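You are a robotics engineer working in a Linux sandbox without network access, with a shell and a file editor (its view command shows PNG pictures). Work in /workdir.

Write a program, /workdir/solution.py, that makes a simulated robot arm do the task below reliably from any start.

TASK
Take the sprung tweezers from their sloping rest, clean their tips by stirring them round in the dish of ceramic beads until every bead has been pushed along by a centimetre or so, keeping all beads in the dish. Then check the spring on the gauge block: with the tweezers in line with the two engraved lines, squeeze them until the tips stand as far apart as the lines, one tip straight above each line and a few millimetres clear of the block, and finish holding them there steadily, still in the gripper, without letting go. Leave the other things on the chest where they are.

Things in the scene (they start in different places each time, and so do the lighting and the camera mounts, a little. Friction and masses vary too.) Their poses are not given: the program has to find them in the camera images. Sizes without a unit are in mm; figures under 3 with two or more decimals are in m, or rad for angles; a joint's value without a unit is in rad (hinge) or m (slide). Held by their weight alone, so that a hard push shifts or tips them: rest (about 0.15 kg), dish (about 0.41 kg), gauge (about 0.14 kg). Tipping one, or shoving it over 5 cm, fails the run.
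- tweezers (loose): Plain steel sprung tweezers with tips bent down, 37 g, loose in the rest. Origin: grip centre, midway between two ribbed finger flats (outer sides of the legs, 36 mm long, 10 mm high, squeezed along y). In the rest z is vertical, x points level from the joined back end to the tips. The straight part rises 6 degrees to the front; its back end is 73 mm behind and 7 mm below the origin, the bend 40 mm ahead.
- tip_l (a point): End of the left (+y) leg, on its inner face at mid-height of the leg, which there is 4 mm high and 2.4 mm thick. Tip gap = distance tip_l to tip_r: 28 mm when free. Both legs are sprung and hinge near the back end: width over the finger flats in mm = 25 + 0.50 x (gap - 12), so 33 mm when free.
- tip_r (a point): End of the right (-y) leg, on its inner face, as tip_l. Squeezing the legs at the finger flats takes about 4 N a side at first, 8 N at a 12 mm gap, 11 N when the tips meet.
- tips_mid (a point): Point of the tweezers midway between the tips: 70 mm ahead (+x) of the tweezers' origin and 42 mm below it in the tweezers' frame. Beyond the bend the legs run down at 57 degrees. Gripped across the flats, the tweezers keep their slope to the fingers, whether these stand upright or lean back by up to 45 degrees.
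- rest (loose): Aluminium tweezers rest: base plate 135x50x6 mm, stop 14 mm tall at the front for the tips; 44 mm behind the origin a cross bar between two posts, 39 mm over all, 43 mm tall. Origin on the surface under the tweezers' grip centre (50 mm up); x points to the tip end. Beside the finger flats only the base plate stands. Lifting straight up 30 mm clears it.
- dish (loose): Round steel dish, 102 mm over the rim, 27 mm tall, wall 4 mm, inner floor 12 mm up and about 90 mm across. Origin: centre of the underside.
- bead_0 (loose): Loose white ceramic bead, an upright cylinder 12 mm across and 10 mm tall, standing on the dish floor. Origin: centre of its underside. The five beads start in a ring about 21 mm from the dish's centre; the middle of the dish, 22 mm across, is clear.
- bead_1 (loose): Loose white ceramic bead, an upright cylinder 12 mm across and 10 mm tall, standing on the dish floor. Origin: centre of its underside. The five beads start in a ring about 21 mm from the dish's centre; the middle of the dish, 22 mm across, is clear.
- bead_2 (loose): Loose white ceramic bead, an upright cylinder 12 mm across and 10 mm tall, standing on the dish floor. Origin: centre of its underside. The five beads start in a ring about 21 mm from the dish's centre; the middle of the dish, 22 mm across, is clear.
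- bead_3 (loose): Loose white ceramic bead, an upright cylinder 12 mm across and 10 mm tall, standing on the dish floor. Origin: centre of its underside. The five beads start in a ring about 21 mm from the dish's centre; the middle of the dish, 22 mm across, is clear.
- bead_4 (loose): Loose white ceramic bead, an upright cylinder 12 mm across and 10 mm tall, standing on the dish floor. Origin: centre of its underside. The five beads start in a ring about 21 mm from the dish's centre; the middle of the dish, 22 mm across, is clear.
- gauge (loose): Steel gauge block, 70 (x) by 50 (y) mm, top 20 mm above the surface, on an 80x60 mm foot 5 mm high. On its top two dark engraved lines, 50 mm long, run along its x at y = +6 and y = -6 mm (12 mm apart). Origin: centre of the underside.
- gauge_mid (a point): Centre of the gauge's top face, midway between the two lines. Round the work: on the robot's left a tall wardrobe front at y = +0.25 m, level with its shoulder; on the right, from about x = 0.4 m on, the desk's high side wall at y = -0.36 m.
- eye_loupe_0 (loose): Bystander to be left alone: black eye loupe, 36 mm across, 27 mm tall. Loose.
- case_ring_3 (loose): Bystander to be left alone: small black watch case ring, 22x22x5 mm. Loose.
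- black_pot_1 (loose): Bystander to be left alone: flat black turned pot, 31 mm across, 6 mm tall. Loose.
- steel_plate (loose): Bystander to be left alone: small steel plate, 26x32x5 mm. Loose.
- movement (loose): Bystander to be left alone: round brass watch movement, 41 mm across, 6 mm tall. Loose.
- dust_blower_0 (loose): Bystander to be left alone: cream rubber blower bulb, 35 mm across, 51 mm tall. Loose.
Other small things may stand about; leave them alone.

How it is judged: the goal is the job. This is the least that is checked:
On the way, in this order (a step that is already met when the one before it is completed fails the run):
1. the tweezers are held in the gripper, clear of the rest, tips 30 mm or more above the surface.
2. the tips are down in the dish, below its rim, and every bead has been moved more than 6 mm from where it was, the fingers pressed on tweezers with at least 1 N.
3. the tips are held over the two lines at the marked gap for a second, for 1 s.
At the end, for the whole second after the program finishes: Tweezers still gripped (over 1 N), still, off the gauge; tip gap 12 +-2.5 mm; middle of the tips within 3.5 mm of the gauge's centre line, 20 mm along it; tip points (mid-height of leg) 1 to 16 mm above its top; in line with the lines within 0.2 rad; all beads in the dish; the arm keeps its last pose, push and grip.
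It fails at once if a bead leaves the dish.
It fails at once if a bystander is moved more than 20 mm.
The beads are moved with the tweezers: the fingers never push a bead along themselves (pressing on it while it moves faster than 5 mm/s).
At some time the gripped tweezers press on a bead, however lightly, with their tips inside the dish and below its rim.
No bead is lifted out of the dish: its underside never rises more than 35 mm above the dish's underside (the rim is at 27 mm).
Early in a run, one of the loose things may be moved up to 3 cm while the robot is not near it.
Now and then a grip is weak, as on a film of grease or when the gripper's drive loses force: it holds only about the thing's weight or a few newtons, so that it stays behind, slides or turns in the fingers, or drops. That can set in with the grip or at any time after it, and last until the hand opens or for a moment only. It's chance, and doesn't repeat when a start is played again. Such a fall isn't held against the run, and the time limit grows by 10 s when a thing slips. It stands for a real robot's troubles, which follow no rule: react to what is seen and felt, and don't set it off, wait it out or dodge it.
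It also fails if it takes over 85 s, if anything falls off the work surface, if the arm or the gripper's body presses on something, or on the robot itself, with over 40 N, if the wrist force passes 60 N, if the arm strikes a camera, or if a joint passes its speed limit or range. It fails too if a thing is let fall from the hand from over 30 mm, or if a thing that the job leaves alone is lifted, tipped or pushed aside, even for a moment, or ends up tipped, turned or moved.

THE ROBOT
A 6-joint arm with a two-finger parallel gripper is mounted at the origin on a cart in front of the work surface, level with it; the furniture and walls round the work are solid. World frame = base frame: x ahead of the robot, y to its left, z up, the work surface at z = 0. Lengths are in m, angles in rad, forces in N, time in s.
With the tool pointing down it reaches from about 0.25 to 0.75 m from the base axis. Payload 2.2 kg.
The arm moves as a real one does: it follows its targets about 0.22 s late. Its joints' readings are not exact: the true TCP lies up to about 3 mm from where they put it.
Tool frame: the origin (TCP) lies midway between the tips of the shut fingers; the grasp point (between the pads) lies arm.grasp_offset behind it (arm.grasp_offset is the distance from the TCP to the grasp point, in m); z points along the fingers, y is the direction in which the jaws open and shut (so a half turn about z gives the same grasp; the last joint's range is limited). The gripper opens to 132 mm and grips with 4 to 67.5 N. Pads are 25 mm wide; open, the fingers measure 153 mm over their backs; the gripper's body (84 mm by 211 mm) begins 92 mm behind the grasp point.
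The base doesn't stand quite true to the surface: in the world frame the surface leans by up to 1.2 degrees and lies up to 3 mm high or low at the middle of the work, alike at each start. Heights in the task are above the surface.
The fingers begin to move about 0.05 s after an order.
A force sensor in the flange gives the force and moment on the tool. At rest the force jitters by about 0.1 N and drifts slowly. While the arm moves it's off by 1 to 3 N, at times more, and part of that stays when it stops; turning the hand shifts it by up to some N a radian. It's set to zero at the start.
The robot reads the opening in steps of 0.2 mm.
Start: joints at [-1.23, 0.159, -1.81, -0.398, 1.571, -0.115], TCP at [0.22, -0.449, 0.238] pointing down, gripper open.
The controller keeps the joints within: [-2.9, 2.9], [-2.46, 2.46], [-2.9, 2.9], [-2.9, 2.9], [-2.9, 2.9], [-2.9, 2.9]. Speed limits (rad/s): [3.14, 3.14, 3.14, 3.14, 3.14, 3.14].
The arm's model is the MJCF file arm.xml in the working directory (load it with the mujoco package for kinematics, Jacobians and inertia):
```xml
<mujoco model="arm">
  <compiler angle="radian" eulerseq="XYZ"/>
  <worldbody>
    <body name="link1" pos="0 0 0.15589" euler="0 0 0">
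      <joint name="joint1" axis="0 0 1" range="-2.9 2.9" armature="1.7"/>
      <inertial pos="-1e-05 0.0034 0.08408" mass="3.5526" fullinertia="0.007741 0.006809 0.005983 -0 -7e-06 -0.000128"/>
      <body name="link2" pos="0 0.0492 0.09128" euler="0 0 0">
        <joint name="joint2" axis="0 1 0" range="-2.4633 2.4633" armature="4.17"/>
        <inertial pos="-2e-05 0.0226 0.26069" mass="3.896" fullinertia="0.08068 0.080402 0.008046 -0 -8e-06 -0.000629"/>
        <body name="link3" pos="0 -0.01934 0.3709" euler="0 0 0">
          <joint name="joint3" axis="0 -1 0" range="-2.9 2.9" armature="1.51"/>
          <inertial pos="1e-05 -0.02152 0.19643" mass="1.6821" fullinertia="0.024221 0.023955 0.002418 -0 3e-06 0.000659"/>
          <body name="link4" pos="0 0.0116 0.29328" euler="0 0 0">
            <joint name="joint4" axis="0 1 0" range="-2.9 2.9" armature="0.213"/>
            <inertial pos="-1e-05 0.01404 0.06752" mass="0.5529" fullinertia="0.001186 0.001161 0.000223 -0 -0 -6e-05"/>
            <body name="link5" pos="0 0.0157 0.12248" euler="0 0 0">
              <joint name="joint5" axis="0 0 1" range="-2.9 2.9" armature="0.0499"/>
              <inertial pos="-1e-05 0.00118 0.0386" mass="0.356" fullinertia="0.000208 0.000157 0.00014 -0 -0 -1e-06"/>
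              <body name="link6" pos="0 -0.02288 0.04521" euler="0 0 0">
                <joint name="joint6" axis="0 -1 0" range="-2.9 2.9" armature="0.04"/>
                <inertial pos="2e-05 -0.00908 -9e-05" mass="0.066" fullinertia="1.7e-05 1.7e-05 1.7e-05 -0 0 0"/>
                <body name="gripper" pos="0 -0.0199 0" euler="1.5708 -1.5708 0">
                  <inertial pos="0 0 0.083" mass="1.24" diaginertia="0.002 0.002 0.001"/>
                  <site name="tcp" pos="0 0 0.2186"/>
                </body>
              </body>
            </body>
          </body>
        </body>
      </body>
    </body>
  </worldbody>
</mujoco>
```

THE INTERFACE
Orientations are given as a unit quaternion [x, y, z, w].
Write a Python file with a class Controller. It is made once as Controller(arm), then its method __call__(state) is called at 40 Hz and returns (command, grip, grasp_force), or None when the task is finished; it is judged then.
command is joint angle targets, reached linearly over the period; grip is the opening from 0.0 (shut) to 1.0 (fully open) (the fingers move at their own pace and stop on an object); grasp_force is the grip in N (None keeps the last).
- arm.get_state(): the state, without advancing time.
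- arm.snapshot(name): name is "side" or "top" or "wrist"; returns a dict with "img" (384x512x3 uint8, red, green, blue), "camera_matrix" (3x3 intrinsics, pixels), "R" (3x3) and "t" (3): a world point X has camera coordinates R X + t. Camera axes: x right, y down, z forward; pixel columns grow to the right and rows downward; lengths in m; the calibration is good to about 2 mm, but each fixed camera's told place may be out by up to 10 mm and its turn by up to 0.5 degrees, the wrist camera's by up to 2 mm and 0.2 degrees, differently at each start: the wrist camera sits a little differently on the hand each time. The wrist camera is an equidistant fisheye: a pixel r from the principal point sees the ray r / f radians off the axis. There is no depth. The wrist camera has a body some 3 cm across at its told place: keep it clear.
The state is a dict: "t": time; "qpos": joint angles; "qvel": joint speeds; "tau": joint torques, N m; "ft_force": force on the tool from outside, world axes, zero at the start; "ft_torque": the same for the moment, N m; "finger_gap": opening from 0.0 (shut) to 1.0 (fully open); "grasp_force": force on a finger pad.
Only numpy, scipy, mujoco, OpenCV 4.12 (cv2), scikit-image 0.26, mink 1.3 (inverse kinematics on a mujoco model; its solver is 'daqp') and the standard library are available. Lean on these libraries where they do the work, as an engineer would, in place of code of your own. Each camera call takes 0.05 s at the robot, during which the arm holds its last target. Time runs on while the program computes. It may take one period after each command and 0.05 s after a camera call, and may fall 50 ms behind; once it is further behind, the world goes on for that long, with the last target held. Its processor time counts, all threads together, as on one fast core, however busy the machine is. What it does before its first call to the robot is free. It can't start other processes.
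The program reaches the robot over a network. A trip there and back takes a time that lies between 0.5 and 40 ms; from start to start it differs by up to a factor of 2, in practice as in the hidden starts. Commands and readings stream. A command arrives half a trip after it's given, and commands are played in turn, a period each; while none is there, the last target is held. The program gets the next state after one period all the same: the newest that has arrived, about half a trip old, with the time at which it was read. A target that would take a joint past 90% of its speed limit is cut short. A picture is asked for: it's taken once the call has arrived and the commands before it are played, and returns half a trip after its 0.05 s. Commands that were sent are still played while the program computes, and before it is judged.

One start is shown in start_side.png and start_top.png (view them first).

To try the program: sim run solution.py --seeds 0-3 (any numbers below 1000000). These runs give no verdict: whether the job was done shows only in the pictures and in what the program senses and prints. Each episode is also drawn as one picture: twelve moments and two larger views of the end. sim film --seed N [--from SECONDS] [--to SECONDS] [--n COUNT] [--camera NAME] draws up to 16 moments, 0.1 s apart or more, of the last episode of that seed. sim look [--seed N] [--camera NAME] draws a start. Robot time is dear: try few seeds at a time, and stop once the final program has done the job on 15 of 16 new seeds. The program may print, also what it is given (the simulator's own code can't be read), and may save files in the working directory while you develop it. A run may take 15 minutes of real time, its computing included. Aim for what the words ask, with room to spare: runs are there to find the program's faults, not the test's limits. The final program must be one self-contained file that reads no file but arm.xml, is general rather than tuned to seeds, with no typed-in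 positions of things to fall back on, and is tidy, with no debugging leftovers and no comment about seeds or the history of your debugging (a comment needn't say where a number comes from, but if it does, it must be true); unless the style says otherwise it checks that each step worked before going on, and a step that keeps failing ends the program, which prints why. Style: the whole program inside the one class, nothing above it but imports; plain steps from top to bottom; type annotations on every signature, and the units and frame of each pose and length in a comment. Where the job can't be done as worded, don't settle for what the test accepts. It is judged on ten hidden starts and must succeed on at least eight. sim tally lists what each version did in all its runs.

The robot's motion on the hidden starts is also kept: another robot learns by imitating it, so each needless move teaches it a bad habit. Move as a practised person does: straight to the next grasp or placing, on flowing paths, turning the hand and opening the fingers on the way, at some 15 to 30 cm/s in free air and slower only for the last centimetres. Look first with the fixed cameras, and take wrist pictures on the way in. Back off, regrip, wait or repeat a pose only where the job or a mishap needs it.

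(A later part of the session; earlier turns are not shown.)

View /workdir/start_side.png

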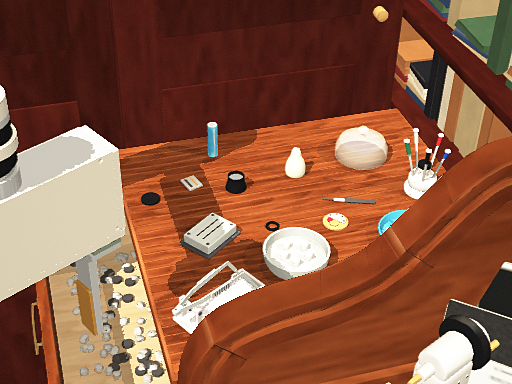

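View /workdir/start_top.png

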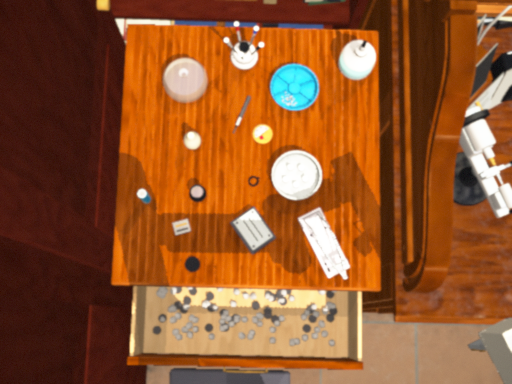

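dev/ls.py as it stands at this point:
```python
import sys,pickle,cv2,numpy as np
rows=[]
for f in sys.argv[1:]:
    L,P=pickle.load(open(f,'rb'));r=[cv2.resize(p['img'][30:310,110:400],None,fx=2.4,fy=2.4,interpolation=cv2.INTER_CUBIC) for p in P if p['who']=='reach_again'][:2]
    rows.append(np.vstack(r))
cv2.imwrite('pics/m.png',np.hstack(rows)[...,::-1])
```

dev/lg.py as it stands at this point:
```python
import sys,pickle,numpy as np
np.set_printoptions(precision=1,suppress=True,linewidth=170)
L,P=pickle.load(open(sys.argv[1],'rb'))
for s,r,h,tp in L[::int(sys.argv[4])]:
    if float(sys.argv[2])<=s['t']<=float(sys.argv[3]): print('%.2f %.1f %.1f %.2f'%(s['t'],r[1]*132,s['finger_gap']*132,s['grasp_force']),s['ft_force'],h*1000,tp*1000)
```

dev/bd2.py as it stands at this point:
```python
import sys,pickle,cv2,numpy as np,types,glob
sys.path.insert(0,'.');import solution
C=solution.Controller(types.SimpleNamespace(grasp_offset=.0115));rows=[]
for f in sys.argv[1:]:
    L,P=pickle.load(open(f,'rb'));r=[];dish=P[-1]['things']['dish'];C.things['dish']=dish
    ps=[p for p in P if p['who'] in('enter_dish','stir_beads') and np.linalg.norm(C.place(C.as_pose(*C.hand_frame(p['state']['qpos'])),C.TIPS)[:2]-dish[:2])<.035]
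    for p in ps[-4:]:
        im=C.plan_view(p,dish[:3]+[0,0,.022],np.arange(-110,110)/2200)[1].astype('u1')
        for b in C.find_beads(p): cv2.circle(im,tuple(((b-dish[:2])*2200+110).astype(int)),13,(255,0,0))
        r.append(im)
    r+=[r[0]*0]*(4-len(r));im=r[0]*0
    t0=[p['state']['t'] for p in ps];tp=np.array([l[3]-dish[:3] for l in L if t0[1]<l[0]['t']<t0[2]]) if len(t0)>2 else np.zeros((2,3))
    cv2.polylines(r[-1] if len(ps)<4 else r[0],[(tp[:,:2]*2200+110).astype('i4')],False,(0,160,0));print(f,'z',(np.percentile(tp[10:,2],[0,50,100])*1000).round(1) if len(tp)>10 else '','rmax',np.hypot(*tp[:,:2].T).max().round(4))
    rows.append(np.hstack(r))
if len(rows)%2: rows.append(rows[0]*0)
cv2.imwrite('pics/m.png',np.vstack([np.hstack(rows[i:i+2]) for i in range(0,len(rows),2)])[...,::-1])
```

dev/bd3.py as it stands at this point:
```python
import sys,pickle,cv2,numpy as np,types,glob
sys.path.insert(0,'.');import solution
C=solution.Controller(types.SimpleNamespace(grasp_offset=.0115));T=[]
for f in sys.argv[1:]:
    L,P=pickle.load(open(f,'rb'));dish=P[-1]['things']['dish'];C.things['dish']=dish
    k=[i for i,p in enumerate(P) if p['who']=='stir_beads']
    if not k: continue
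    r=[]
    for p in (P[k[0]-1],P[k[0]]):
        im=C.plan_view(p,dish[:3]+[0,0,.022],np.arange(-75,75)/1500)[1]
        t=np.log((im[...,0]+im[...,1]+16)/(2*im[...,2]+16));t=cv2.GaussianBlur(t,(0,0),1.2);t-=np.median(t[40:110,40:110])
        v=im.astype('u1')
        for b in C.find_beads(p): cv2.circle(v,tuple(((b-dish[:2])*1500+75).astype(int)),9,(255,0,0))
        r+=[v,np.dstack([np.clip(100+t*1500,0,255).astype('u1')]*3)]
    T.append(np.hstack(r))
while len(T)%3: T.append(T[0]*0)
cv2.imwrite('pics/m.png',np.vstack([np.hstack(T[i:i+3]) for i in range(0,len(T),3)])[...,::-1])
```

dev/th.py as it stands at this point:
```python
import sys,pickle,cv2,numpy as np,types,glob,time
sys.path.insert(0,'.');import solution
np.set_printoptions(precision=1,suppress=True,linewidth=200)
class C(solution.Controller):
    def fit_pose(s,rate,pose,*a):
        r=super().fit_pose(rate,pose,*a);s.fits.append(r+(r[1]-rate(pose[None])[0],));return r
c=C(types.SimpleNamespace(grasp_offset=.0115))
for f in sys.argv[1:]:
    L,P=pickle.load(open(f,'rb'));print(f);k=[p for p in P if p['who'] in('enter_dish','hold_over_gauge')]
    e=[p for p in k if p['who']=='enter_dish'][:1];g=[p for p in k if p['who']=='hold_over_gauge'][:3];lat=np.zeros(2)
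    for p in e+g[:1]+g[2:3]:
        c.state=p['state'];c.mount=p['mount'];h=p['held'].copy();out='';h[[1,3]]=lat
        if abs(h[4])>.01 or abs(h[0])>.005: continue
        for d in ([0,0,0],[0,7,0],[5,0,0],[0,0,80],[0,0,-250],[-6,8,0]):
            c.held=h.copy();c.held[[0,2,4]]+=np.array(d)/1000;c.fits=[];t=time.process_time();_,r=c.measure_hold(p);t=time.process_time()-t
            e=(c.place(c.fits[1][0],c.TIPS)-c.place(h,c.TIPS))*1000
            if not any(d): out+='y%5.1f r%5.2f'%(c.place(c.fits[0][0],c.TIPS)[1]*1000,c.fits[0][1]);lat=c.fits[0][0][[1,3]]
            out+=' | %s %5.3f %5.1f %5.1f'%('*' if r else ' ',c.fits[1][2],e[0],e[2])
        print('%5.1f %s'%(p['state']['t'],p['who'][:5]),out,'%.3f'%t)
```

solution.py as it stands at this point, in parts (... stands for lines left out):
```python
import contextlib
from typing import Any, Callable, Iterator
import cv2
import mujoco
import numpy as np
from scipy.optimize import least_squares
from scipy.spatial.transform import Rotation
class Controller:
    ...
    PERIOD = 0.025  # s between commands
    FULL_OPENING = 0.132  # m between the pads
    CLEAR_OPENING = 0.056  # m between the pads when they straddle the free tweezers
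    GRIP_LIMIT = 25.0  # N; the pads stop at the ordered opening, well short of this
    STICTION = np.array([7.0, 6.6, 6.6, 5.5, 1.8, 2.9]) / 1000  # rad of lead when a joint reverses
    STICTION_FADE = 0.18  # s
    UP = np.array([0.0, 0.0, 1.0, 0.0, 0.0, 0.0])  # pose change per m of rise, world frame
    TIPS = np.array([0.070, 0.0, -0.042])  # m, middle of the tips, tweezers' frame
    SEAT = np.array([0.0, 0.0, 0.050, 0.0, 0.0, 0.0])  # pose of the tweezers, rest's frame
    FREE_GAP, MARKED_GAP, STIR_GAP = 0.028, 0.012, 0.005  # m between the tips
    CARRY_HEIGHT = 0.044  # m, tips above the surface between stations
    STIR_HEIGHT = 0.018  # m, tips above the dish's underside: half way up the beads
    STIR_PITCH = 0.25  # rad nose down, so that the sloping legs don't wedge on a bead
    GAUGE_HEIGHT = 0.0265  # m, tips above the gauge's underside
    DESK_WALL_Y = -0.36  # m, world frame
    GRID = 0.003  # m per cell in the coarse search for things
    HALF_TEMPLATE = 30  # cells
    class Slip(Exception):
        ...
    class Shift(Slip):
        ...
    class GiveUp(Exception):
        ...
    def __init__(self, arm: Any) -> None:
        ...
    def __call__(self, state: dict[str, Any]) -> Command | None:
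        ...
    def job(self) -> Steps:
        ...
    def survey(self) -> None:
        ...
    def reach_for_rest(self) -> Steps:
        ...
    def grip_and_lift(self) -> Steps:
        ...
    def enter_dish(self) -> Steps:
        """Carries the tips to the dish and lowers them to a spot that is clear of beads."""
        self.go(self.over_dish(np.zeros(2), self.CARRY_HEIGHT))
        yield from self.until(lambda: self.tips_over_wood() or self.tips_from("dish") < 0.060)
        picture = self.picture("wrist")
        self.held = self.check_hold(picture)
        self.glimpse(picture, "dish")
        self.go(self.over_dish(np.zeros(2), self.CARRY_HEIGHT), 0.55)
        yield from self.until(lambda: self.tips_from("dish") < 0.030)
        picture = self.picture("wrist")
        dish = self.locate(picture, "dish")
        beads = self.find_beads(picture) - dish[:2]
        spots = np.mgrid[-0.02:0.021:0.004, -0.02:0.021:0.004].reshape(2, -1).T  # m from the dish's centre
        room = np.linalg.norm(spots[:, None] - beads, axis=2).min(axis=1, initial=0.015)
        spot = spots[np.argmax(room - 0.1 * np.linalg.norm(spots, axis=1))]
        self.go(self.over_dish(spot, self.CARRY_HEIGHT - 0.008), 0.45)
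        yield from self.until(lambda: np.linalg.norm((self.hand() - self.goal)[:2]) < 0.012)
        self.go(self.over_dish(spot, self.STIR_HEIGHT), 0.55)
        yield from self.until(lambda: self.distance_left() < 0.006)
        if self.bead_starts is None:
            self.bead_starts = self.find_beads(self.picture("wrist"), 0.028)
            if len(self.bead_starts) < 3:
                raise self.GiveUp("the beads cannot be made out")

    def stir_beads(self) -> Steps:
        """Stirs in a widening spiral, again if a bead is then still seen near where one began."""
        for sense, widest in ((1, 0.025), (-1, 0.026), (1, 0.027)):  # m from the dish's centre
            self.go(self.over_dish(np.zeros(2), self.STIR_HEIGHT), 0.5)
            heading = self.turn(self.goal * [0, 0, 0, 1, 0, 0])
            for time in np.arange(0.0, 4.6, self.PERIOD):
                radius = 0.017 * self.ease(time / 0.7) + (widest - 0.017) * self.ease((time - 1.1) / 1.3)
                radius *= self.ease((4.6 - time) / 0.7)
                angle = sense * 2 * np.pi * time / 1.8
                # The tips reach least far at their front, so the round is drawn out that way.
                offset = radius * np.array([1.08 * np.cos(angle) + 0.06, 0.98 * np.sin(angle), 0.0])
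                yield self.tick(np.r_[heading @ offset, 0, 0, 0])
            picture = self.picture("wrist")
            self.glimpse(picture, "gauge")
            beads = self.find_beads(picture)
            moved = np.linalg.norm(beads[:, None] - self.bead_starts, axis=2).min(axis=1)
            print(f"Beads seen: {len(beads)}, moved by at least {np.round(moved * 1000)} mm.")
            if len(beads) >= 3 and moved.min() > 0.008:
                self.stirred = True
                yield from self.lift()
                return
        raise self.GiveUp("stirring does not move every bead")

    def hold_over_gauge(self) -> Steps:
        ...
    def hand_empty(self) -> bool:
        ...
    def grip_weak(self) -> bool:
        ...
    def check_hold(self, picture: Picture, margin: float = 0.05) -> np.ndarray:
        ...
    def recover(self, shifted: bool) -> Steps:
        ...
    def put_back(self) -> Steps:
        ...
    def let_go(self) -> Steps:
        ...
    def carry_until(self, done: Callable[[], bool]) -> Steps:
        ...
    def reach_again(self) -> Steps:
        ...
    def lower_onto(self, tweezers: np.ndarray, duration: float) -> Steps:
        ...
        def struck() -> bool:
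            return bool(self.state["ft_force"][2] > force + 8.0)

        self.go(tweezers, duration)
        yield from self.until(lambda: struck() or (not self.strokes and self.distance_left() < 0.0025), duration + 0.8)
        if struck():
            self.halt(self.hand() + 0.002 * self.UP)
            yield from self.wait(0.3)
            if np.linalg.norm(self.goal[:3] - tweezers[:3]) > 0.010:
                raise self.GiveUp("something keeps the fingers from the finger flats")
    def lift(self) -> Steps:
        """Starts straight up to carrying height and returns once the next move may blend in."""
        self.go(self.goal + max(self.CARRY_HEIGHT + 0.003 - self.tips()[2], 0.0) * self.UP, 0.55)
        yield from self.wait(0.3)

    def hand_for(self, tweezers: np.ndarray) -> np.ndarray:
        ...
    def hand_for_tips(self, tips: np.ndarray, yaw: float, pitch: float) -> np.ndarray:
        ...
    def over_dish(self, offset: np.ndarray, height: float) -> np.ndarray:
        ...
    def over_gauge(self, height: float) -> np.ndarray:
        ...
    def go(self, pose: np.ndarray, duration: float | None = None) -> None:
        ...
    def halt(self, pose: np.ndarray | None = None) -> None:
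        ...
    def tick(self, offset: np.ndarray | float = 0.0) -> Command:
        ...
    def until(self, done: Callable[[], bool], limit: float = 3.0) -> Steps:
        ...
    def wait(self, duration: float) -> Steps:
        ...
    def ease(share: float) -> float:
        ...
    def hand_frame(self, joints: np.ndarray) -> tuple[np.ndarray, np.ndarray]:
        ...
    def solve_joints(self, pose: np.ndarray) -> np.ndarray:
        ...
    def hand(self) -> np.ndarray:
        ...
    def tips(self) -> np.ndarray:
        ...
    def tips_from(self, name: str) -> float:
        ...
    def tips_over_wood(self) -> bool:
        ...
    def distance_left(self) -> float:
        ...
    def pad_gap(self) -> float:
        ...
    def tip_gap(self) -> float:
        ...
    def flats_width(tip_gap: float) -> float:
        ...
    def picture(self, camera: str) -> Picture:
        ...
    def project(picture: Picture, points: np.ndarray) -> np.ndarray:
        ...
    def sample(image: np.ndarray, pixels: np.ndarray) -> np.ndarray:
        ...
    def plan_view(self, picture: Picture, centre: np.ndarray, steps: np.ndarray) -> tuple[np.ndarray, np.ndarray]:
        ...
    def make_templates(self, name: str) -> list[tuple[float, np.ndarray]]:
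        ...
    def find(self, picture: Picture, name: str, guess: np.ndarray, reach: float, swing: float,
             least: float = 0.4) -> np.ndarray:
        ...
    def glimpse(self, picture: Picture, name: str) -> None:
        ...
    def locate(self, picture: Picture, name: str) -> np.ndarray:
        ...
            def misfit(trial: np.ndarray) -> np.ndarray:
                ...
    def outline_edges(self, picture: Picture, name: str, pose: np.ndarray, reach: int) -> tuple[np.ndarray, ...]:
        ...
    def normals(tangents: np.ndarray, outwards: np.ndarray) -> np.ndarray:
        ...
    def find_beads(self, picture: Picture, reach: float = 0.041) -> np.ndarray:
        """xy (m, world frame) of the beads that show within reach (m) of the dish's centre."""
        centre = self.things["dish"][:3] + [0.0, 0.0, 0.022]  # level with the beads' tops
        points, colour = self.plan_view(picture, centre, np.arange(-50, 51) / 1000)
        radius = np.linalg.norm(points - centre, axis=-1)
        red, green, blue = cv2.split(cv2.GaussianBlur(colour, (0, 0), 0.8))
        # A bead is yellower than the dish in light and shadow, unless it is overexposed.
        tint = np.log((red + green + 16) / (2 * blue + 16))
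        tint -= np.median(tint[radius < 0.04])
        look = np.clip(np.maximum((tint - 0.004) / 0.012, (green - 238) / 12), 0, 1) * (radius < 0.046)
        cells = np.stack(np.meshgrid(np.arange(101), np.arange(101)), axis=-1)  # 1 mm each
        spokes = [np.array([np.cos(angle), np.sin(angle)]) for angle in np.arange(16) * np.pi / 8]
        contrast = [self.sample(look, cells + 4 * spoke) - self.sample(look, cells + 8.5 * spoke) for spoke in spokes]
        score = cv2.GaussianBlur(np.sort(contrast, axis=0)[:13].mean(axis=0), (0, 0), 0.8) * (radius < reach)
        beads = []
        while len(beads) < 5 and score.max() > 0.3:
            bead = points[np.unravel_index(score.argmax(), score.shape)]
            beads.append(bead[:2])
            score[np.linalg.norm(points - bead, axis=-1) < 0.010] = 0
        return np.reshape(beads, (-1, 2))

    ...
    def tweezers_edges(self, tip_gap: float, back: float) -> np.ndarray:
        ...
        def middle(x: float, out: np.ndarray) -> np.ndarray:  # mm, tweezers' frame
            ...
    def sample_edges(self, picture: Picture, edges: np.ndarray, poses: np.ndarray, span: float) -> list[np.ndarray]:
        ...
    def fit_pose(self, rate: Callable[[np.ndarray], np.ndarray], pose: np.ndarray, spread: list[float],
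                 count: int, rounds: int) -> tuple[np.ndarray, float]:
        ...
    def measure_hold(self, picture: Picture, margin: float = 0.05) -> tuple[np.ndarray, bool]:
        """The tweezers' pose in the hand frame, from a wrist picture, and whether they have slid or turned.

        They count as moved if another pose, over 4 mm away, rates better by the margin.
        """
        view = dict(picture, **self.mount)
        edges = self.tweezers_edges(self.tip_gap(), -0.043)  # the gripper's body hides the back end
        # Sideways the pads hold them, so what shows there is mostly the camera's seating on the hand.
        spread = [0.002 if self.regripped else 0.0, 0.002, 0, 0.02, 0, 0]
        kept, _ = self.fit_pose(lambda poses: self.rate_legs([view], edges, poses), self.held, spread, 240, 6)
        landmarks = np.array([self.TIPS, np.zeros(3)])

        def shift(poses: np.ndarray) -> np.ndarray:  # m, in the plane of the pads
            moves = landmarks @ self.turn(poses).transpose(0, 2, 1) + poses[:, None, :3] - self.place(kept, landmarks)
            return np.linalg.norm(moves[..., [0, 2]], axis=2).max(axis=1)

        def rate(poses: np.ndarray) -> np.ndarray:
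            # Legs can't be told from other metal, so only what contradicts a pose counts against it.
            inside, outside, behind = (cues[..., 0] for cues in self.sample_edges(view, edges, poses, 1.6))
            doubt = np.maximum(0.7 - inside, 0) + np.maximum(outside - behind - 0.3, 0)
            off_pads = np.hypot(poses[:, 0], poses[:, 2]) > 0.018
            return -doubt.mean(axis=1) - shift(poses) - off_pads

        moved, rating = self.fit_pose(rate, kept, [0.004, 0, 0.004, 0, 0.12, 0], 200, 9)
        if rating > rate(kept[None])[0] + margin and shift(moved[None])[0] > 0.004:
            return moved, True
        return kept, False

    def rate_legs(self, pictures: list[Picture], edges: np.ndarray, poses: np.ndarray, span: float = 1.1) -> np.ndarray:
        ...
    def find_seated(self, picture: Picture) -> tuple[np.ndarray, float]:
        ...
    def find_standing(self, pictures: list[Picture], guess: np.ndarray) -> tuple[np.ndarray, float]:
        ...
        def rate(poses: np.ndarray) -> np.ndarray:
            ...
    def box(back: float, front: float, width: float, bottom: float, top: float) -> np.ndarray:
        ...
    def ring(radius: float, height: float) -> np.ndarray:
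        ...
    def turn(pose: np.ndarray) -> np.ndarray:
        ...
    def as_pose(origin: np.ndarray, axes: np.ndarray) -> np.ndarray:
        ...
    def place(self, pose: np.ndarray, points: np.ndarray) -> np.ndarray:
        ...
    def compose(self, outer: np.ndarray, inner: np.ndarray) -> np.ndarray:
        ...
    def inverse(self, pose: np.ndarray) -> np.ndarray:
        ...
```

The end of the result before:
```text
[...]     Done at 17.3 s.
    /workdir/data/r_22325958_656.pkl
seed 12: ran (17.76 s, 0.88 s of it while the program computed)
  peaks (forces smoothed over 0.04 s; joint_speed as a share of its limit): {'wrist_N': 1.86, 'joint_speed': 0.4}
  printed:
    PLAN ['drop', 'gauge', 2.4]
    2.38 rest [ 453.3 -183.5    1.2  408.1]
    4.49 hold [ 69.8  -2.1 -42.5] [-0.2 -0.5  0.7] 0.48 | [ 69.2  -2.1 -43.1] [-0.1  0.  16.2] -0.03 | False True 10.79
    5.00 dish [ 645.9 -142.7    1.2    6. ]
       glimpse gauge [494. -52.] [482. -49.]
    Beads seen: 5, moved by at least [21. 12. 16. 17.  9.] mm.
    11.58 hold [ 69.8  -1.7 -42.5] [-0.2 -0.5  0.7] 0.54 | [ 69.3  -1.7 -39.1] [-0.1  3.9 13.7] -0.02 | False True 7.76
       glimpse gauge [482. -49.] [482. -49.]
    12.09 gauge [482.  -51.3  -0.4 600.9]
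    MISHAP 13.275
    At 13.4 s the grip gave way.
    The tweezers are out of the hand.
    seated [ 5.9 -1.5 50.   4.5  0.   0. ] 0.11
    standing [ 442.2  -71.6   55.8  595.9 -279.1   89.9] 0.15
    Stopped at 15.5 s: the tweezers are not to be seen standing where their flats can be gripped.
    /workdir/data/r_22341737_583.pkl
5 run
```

```bash
cd /workdir; python dev/ls.py data/r_22332080* data/r_22341737*; python dev/lg.py data/r_22332080* 11.5 15 4; cp pics/m.png pics/m2.png;  python dev/bd2.py data/r_22341737* data/r_22332080*
```

View /workdir/pics/m2.png

View /workdir/pics/m.png

```text
11.59 56.0 56.1 0.00 [ 3.6  4.2 -0.8] [ 556.9 -152.2  103.   492.1 -123.5  -11.8] [ 624.6 -121.    69.4]
11.69 56.0 56.1 0.00 [ 3.   3.4 -0.6] [ 558.8 -160.4   92.6  478.8 -182.6  -15. ] [ 628.7 -129.3   63.5]
11.79 56.0 56.1 0.00 [2.6 4.6 0.7] [ 559.9 -168.    83.   466.7 -234.6  -17.6] [ 631.5 -137.2   57.9]
11.89 56.0 56.1 0.00 [2.5 4.2 1. ] [ 560.4 -173.4   76.4  458.1 -270.8  -19.5] [ 633.  -142.9   54.1]
11.99 56.0 56.1 0.00 [2.  3.6 0.4] [ 560.7 -176.3   73.2  454.2 -291.5  -21.4] [ 633.9 -146.    52.6]
12.09 56.0 56.1 0.00 [ 2.6  3.9 -0.1] [ 561.  -178.    71.7  452.6 -301.9  -22.5] [ 634.4 -147.7   51.9]
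12.19 56.0 56.1 0.00 [2.7 4.3 0.8] [ 561.  -179.1   70.4  451.  -306.   -22.2] [ 634.5 -149.    50.9]
12.29 56.0 56.1 0.00 [2.  3.5 1. ] [ 561.1 -179.6   69.5  450.1 -307.8  -21.9] [ 634.7 -149.5   50.1]
12.39 56.0 56.1 0.00 [1.8 3.8 1.1] [ 561.2 -179.5   68.5  450.  -308.3  -21.5] [ 634.8 -149.4   49.2]
12.49 56.0 56.1 0.00 [2.6 3.4 0.8] [ 561.2 -179.5   67.4  449.9 -308.1  -21. ] [ 634.8 -149.4   48.1]
12.59 56.0 56.1 0.00 [2.2 3.7 1. ] [ 561.2 -179.5   65.9  449.7 -307.8  -20.4] [ 634.7 -149.3   46.6]
12.69 56.0 56.1 0.00 [2.4 3.5 1.1] [ 561.1 -179.4   64.1  449.5 -307.3  -19.7] [ 634.6 -149.3   44.7]
12.79 56.0 56.1 0.00 [1.8 3.6 1.2] [ 561.  -179.4   61.8  448.  -306.7  -18.4] [ 634.6 -149.3   42.4]
12.89 56.0 56.1 0.00 [2.3 4.  1.1] [ 561.8 -179.8   59.9  447.1 -307.2  -18.9] [ 635.4 -149.8   40.5]
12.99 56.0 56.1 0.00 [2.6 4.4 0.7] [ 562.6 -180.3   57.7  446.2 -307.7  -19.2] [ 636.2 -150.3   38.3]
13.09 56.0 56.1 0.00 [2.7 3.4 1.1] [ 563.2 -180.6   55.1  445.  -307.9  -19.1] [ 636.9 -150.7   35.7]
13.19 56.0 56.1 0.00 [2.2 3.3 1. ] [ 563.8 -180.9   52.4  443.8 -308.1  -19. ] [ 637.5 -151.1   33. ]
13.29 56.0 56.1 0.00 [2.8 3.2 0.5] [ 564.7 -180.3   49.6  444.5 -307.8  -19.2] [ 638.4 -150.4   30.2]
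13.39 56.0 56.1 0.00 [2.  3.3 1.1] [ 565.7 -179.3   46.9  445.6 -307.7  -19.3] [ 639.4 -149.4   27.5]
13.49 56.0 56.1 0.00 [2.8 3.4 0.7] [ 566.6 -178.6   44.3  446.4 -307.7  -19.3] [ 640.3 -148.6   24.9]
13.59 56.0 56.1 0.00 [2.3 3.5 0.6] [ 567.4 -178.    41.9  446.9 -307.6  -19.4] [ 641.  -148.1   22.6]
13.69 56.0 56.1 0.00 [2.4 2.9 0.2] [ 568.  -177.7   39.9  447.2 -307.6  -19.4] [ 641.7 -147.6   20.5]
13.79 56.0 56.1 2.29 [-0.   3.2  5.9] [ 569.1 -177.8   38.9  447.7 -309.   -21.7] [ 642.7 -147.9   19.7]
13.89 56.0 56.1 3.83 [-0.5  3.   8.6] [ 570.3 -178.2   38.7  448.4 -311.   -24.4] [ 644.  -148.3   19.6]
13.99 56.0 56.1 4.73 [-1.9  3.2 11.4] [ 571.1 -178.5   38.6  448.9 -312.4  -26.5] [ 644.9 -148.6   19.6]
14.09 56.0 56.1 4.10 [-0.9  3.1 10. ] [ 571.3 -178.6   38.6  449.  -312.8  -27. ] [ 645.1 -148.7   19.7]
14.19 56.0 56.1 3.78 [-0.4  2.8  9.1] [ 571.3 -178.6   38.6  449.  -312.8  -27. ] [ 645.1 -148.7   19.7]
14.29 21.5 56.1 1.88 [1.6 2.1 4.7] [ 571.3 -178.6   38.8  448.9 -312.6  -26.8] [ 645.1 -148.7   19.9]
14.39 21.5 40.7 5.57 [-0.8  6.6  9. ] [ 571.2 -178.4   39.4  449.  -312.2  -26.2] [ 644.9 -148.5   20.4]
14.49 21.5 24.4 13.31 [-1.1  2.5 10.1] [ 571.3 -178.7   40.   448.9 -312.4  -27.2] [ 645.1 -148.9   21.1]
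14.59 21.5 22.2 14.84 [-0.7  2.  10.8] [ 571.3 -178.8   40.1  449.  -312.5  -27.4] [ 642.7 -145.8   15.9]
14.69 21.5 22.0 15.15 [-1.1  1.8 11.1] [ 571.3 -178.8   40.1  449.  -312.5  -27.4] [ 642.7 -145.8   15.9]
14.79 21.5 21.8 12.46 [0.5 1.9 5.8] [ 571.3 -178.8   40.2  449.  -312.5  -27.5] [ 642.7 -145.8   16. ]
data/r_22341737_583.pkl z [15.8 17.9 19.8] rmax 0.027
data/r_22332080_881.pkl z [15.8 31.  78.5] rmax 0.0568
```

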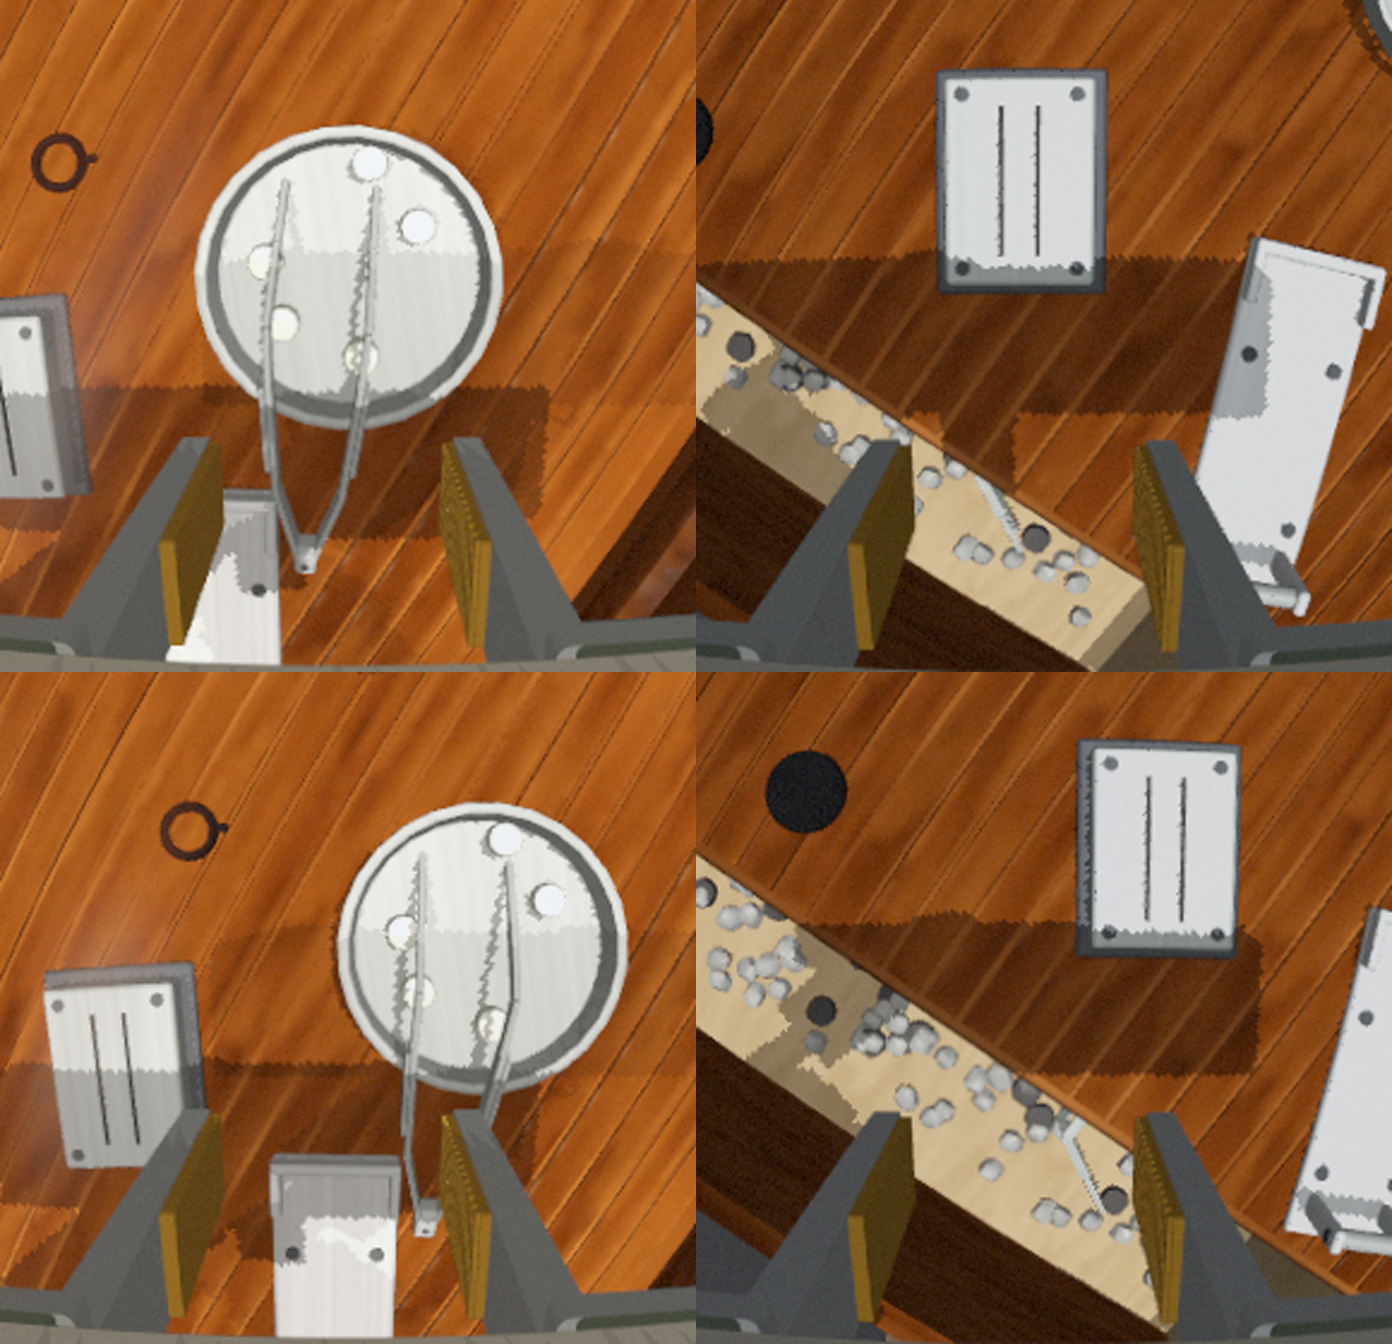

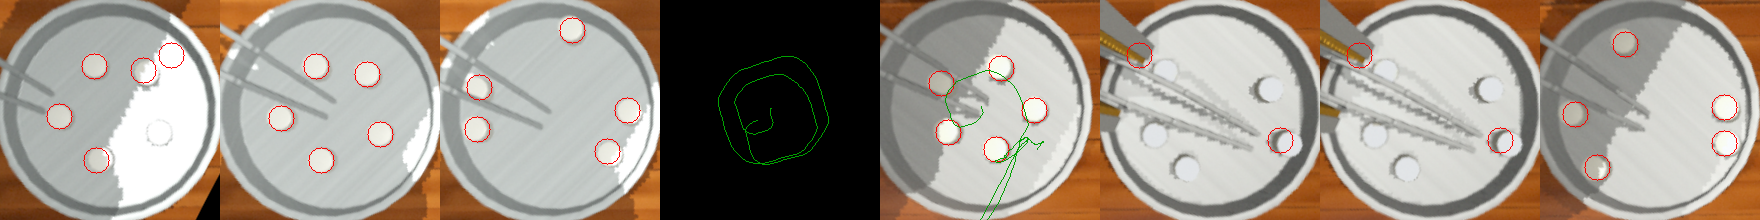

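```bash
cd /workdir; python - <<'E'
s=open('solution.py').read()
def rep(a,b):
    global s
    assert s.count(a)==1,a
    s=s.replace(a,b)
rep("""        look = np.clip(np.maximum((tint - 0.004) / 0.012, (green - 238) / 12), 0, 1)""","""        white = max(np.percentile(picture["img"][::2, ::2, 1], 99.8), 220)
        look = np.clip(np.maximum((tint - 0.004) / 0.012, (green - white + 15) / 10), 0, 1)""")
rep("""            moved = np.linalg.norm(beads[:, None] - self.bead_starts, axis=2).min(axis=1)
""","""            # The view is the same as at the start, so a bead that had stayed would show again.
            moved = np.linalg.norm(beads[:, None] - self.bead_starts, axis=2).min(axis=1)
""")
rep("if len(beads) >= 3 and moved.min() > 0.008:","if len(beads) > 0 and moved.min() > 0.0075:")
rep("len(self.bead_starts) < 3","len(self.bead_starts) < 2")
rep("""        yield from self.until(lambda: self.tips_from("dish") < 0.030)
""","""        yield from self.until(lambda: self.distance_left() < 0.032)
""")
rep("""        yield from self.wait(0.3)

    def hand_for(""","""        yield from self.wait(0.7 if self.regripped else 0.3)  # a new grip may be hemmed in by other things

    def hand_for(""")
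rep("force + 8.0","force + 6.0")
rep("spread, 240, 6)","spread, 200, 5)");rep("0.12, 0], 200, 9)","0.12, 0], 160, 8)")
open('solution.py','w').write(s)
E
python dev/bd3.py data/r_* data/old/r_*; OMP_NUM_THREADS=1 python dev/th.py data/r_* data/old/r_* | cut -c1-52 | awk '{printf "%s%s", $0, (NR%3?"   ":"\n")}'; echo; echo '[["slide","stir",2.0],["weak","gauge",2.0],["slide","gauge",0.2]]' > dev/plans.json; rm -f data/lock*; sim run dev/mis.py --seeds 4,32,35 | grep -v "drawn\|glimpse"
```

View /workdir/pics/m.png

```text
data/r_22322961_646.pkl     4.5 enter y -2.0 r 0.60 |   0.002  -0.6   0.4 | *     14.6 hold_ y -1.4 r 0.33 |   0.066   0.8   2.3 |   
 17.1 hold_ y -1.7 r 0.36 |   0.025   0.8   4.5 |      data/r_22325958_656.pkl     7.8 enter y -4.0 r 0.35 |   0.005  -0.0   0.4 |   
 14.8 hold_ y -3.8 r 0.53 |   -0.000   0.3   0.0 |      17.3 hold_ y -3.7 r 0.42 |   0.002   0.4   0.0 | *    data/r_22327292_558.pkl
  5.3 enter y -2.5 r 0.34 |   0.029  -1.5  -0.9 |       12.3 hold_ y -2.0 r 0.44 |   0.024  -0.1   2.5 |       14.7 hold_ y -1.9 r 0.36 |   0.033   3.9   9.7 |   
data/r_22332080_881.pkl     4.4 enter y -4.0 r 0.39 |   0.019  -1.0   0.0 |       21.6 hold_ y -3.8 r 0.44 |   0.030  -0.8  -7.3 | * 
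 24.0 hold_ y -4.5 r 0.49 |   0.002   0.5   0.3 | *    data/r_22341737_583.pkl     4.5 enter y -2.1 r 0.48 |   0.002  -0.6  -0.3 |   
 11.6 hold_ y -1.7 r 0.54 |   0.009  -0.5   3.5 |      data/old/r_21777389_537.pkl     4.6 enter y -4.5 r 0.49 |   0.021  -0.5   0.3 |   
 11.4 hold_ y -3.9 r 0.62 |   0.014  -0.6   1.0 |       14.2 hold_ y -3.6 r 0.39 |   0.011  -0.8   0.9 |      data/old/r_21778741_711.pkl
  4.7 enter y -2.1 r 0.64 |   -0.000  -0.0   0.0 |      16.0 hold_ y -1.7 r 0.59 |   0.002  -0.2   0.8 |       18.7 hold_ y -1.6 r 0.42 |   0.000   0.5   1.3 |   
data/old/r_21783160_905.pkl     4.5 enter y -0.5 r 0.36 |   0.004  -0.9   0.0 |       20.9 hold_ y -0.4 r 0.49 |   0.026   1.1   1.0 | * 
 23.6 hold_ y -0.4 r 0.43 |   0.025   0.9   0.7 |      data/old/r_21786021_815.pkl     4.6 enter y -4.0 r 0.62 |   0.048  -1.0   0.3 | * 
 11.5 hold_ y -3.5 r 0.54 |   0.016  -0.4   0.2 |       14.2 hold_ y -3.3 r 0.33 |   0.033   2.6   7.3 |      data/old/r_22011123_382.pkl
  4.5 enter y -3.0 r 0.64 |   0.007  -0.1   0.4 | *    data/old/r_22015873_602.pkl     4.5 enter y -3.3 r 0.36 |   0.002   0.1  -0.4 |   
 11.4 hold_ y -2.5 r 0.55 |   0.000  -0.2   0.1 |      data/old/r_22019962_858.pkl     4.4 enter y -2.9 r 0.58 |   0.001   0.6  -0.3 |   
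 19.6 hold_ y -1.6 r 0.56 |   0.003   0.4   0.6 |       22.6 hold_ y -1.4 r 0.50 |   0.005   0.9   1.3 | *    data/old/r_22027179_1034.pkl
 10.1 enter y -4.7 r 0.19 | * 0.115  -9.3 -18.1 | *    data/old/r_22140646_753.pkl     4.4 enter y -2.7 r 0.38 |   0.002  -0.8  -1.3 |   
data/old/r_22140898_762.pkl     4.6 enter y -2.3 r 0.55 |   0.037  -1.1   1.7 |      data/old/r_22145958_973.pkl
  4.4 enter y -2.7 r 0.48 |   0.050  -1.3   0.4 |       11.4 hold_ y -2.0 r 0.46 |   0.024  -1.0   1.5 |       14.3 hold_ y -2.1 r 0.37 |   0.040   1.0   4.6 |   
data/old/r_22156583_597.pkl     4.4 enter y -3.1 r 0.54 |   -0.000  -0.0   0.0 |      11.2 hold_ y -2.6 r 0.54 |   0.003  -0.5   0.2 |   
 14.0 hold_ y -2.6 r 0.48 |   0.010   2.1   4.8 |      data/old/r_22158128_564.pkl     4.4 enter y -2.1 r 0.58 |   0.019  -0.7  -0.1 |   
 11.2 hold_ y -1.5 r 0.58 |   0.003   0.5   1.5 |       13.6 hold_ y -1.3 r 0.45 |   0.004   0.8   1.9 | *    data/old/r_22160630_1859.pkl
  4.4 enter y -5.0 r 0.40 |   0.007  -0.8   0.4 |      data/old/r_22162486_612.pkl     4.4 enter y -3.9 r 0.39 |   0.020  -1.0  -0.0 |   
 11.4 hold_ y -3.5 r 0.48 |   0.002  -1.1  -0.4 |       14.4 hold_ y -3.0 r 0.46 |   0.012   0.7   2.7 |      data/old/r_22170669_595.pkl
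  4.5 enter y -2.0 r 0.59 |   0.001  -0.5   0.4 | *     11.2 hold_ y -1.5 r 0.39 |   0.000  -0.0   0.2 |       14.1 hold_ y -1.7 r 0.40 |   0.019   0.5   4.3 |   

seed 4: ran (16.22 s)
  peaks (forces smoothed over 0.04 s; joint_speed as a share of its limit): {'wrist_N': 1.77, 'joint_speed': 0.33}
  printed:
    PLAN ['slide', 'gauge', 0.2]
    2.38 rest [ 477.5 -195.    -2.6  372.4]
    4.43 hold [ 69.4  -2.9 -42.6] [-0.6 -0.6  0.8] 0.43 | [ 68.6  -2.9 -41.6] [ 0.1  2.7 34.1] -0.02 | False True 10.64
    4.82 dish [ 644.1 -152.6   -1.8   -0.2]
    Beads seen: 5, moved by at least [21. 21. 18. 15. 16.] mm.
    MISHAP 11.1083
    At 11.2 s the grip gave way.
    11.71 hold [ 69.4  -2.  -42.6] [-0.6 -0.6  0.8] 0.44 | [ 69.1  -2.  -42.2] [-0.4  0.5 10.7] -0.02 | False False 7.79
    The grip is sound again.
    12.38 hold [ 69.4  -2.1 -42.6] [-0.6 -0.6  0.8] 0.51 | [ 69.3  -2.1 -42.4] [-0.7 -0.4 -0.6] -0.01 | False True 7.79
    12.78 gauge [523.1 -65.2  -2.9 584.3]
    14.83 hold [ 69.4  -2.  -42.6] [-0.6 -0.6  0.8] 0.42 | [ 69.8  -2.  -40.3] [ 0.3  2.6 12. ] -0.02 | False False 7.79
    14.83 gauge [523.2 -65.3  -3.2 582.9]
    Tips over the gauge: 0.0 mm along, 0.1 mm across, 6.8 mm up, 11.7 mm apart.
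    Done at 14.8 s.
    /workdir/data/r_22413658_559.pkl
seed 32: ran (24.65 s)
  peaks (forces smoothed over 0.04 s; joint_speed as a share of its limit): {'wrist_N': 1.88, 'joint_speed': 0.27}
  printed:
    PLAN ['weak', 'gauge', 2.0]
    2.38 rest [ 450.1 -192.9    0.4  464.7]
    4.56 hold [ 69.7  -2.3 -42.5] [-0.2 -0.5  0.6] 0.57 | [ 68.7  -2.3 -42. ] [-1.1  0.4  5.3] -0.04 | False True 10.77
    4.94 dish [508.8 -37.4   2.6  14. ]
    Beads seen: 5, moved by at least [21. 18. 16. 18. 15.] mm.
    11.53 hold [ 69.8  -1.9 -42.5] [-0.2 -0.5  0.6] 0.51 | [ 69.4  -1.9 -42. ] [-0.7 -0.3 -3.8] -0.05 | False True 7.77
    12.07 gauge [ 669.  -147.3    2.7  598.4]
    MISHAP 12.7917
    At 12.8 s the grip gave way.
    13.34 hold [ 69.8  -1.6 -42.5] [-0.2 -0.5  0.6] 0.50 | [ 69.8  -1.7 -41.8] [ -1.6  -2.3 -35.1] -0.01 | False False 3.99
    14.15 hold [ 69.8  -1.8 -42.5] [-0.2 -0.5  0.6] 0.54 | [ 69.5  -1.8 -43.8] [ -2.   -4.4 -37.1] -0.05 | False True 3.99
    seated [-4.2 -0.1 50.  -0.5  0.   0. ] 0.38
    20.58 hold [ 70.3  -1.6 -42.5] [ 0.3 -0.5  0.3] 0.49 | [ 70.   -1.6 -42.3] [-0.2 -0.6 -4.1] -0.02 | False True 7.79
    21.17 gauge [ 669.1 -146.5    2.3  599.2]
    23.25 hold [ 70.3  -1.8 -42.5] [ 0.3 -0.5  0.3] 0.39 | [ 72.   -1.8 -38.2] [  0.8   1.8 -27.7] -0.02 | False False 7.79
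    23.25 gauge [ 667.3 -146.5    0.9  597.4]
    Tips over the gauge: 1.5 mm along, -1.0 mm across, 8.0 mm up, 11.7 mm apart.
    Done at 23.2 s.
    /workdir/data/r_22428157_882.pkl
seed 35: ran (19.17 s)
  peaks (forces smoothed over 0.04 s; joint_speed as a share of its limit): {'wrist_N': 1.95, 'joint_speed': 0.33}
  printed:
    PLAN ['slide', 'stir', 2.0]
    2.31 rest [ 455.6 -196.9   -1.8  718.3]
    4.42 hold [ 70.1  -3.2 -42.6] [ 0.1 -0.6  0.4] 0.52 | [ 70.1  -3.2 -42.4] [ -1.3  -2.9 -34.7] -0.11 | False False 11.1
    4.69 dish [483.3 -69.   -2.4  -4.8]
    MISHAP 7.45
    At 7.5 s the grip gave way.
    8.07 hold [ 70.1  -3.  -42.6] [ 0.1 -0.6  0.4] 0.45 | [ 70.1  -3.  -42.6] [ 0.2 -0.5  1.2] -0.02 | False False 11.1
    The grip is sound again.
    8.07 hold [ 70.1  -3.2 -42.6] [ 0.1 -0.6  0.4] 0.45 | [ 69.9  -3.2 -42.5] [-0.1 -0.5  1. ] -0.02 | False False 11.1
    8.07 dish [482.9 -69.3  -1.8  15.2]
    Beads seen: 5, moved by at least [11. 13. 22. 19. 22.] mm.
    15.12 hold [ 70.1  -2.6 -42.6] [ 0.1 -0.6  0.4] 0.54 | [ 69.7  -2.6 -42.1] [-0.4 -0.3 -2.5] -0.06 | False True 8.05
    15.62 gauge [ 660.3 -148.1   -1.5  487.7]
    17.78 hold [ 70.1  -2.4 -42.6] [ 0.1 -0.6  0.4] 0.50 | [ 71.1  -2.4 -39.9] [ 0.9  1.8 -4.9] -0.02 | False False 8.04
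    17.78 gauge [ 660.4 -147.9   -1.3  488.4]
    Tips over the gauge: 0.0 mm along, 0.1 mm across, 6.3 mm up, 11.7 mm apart.
    Done at 17.8 s.
    /workdir/data/r_22414599_672.pkl
3 run
```

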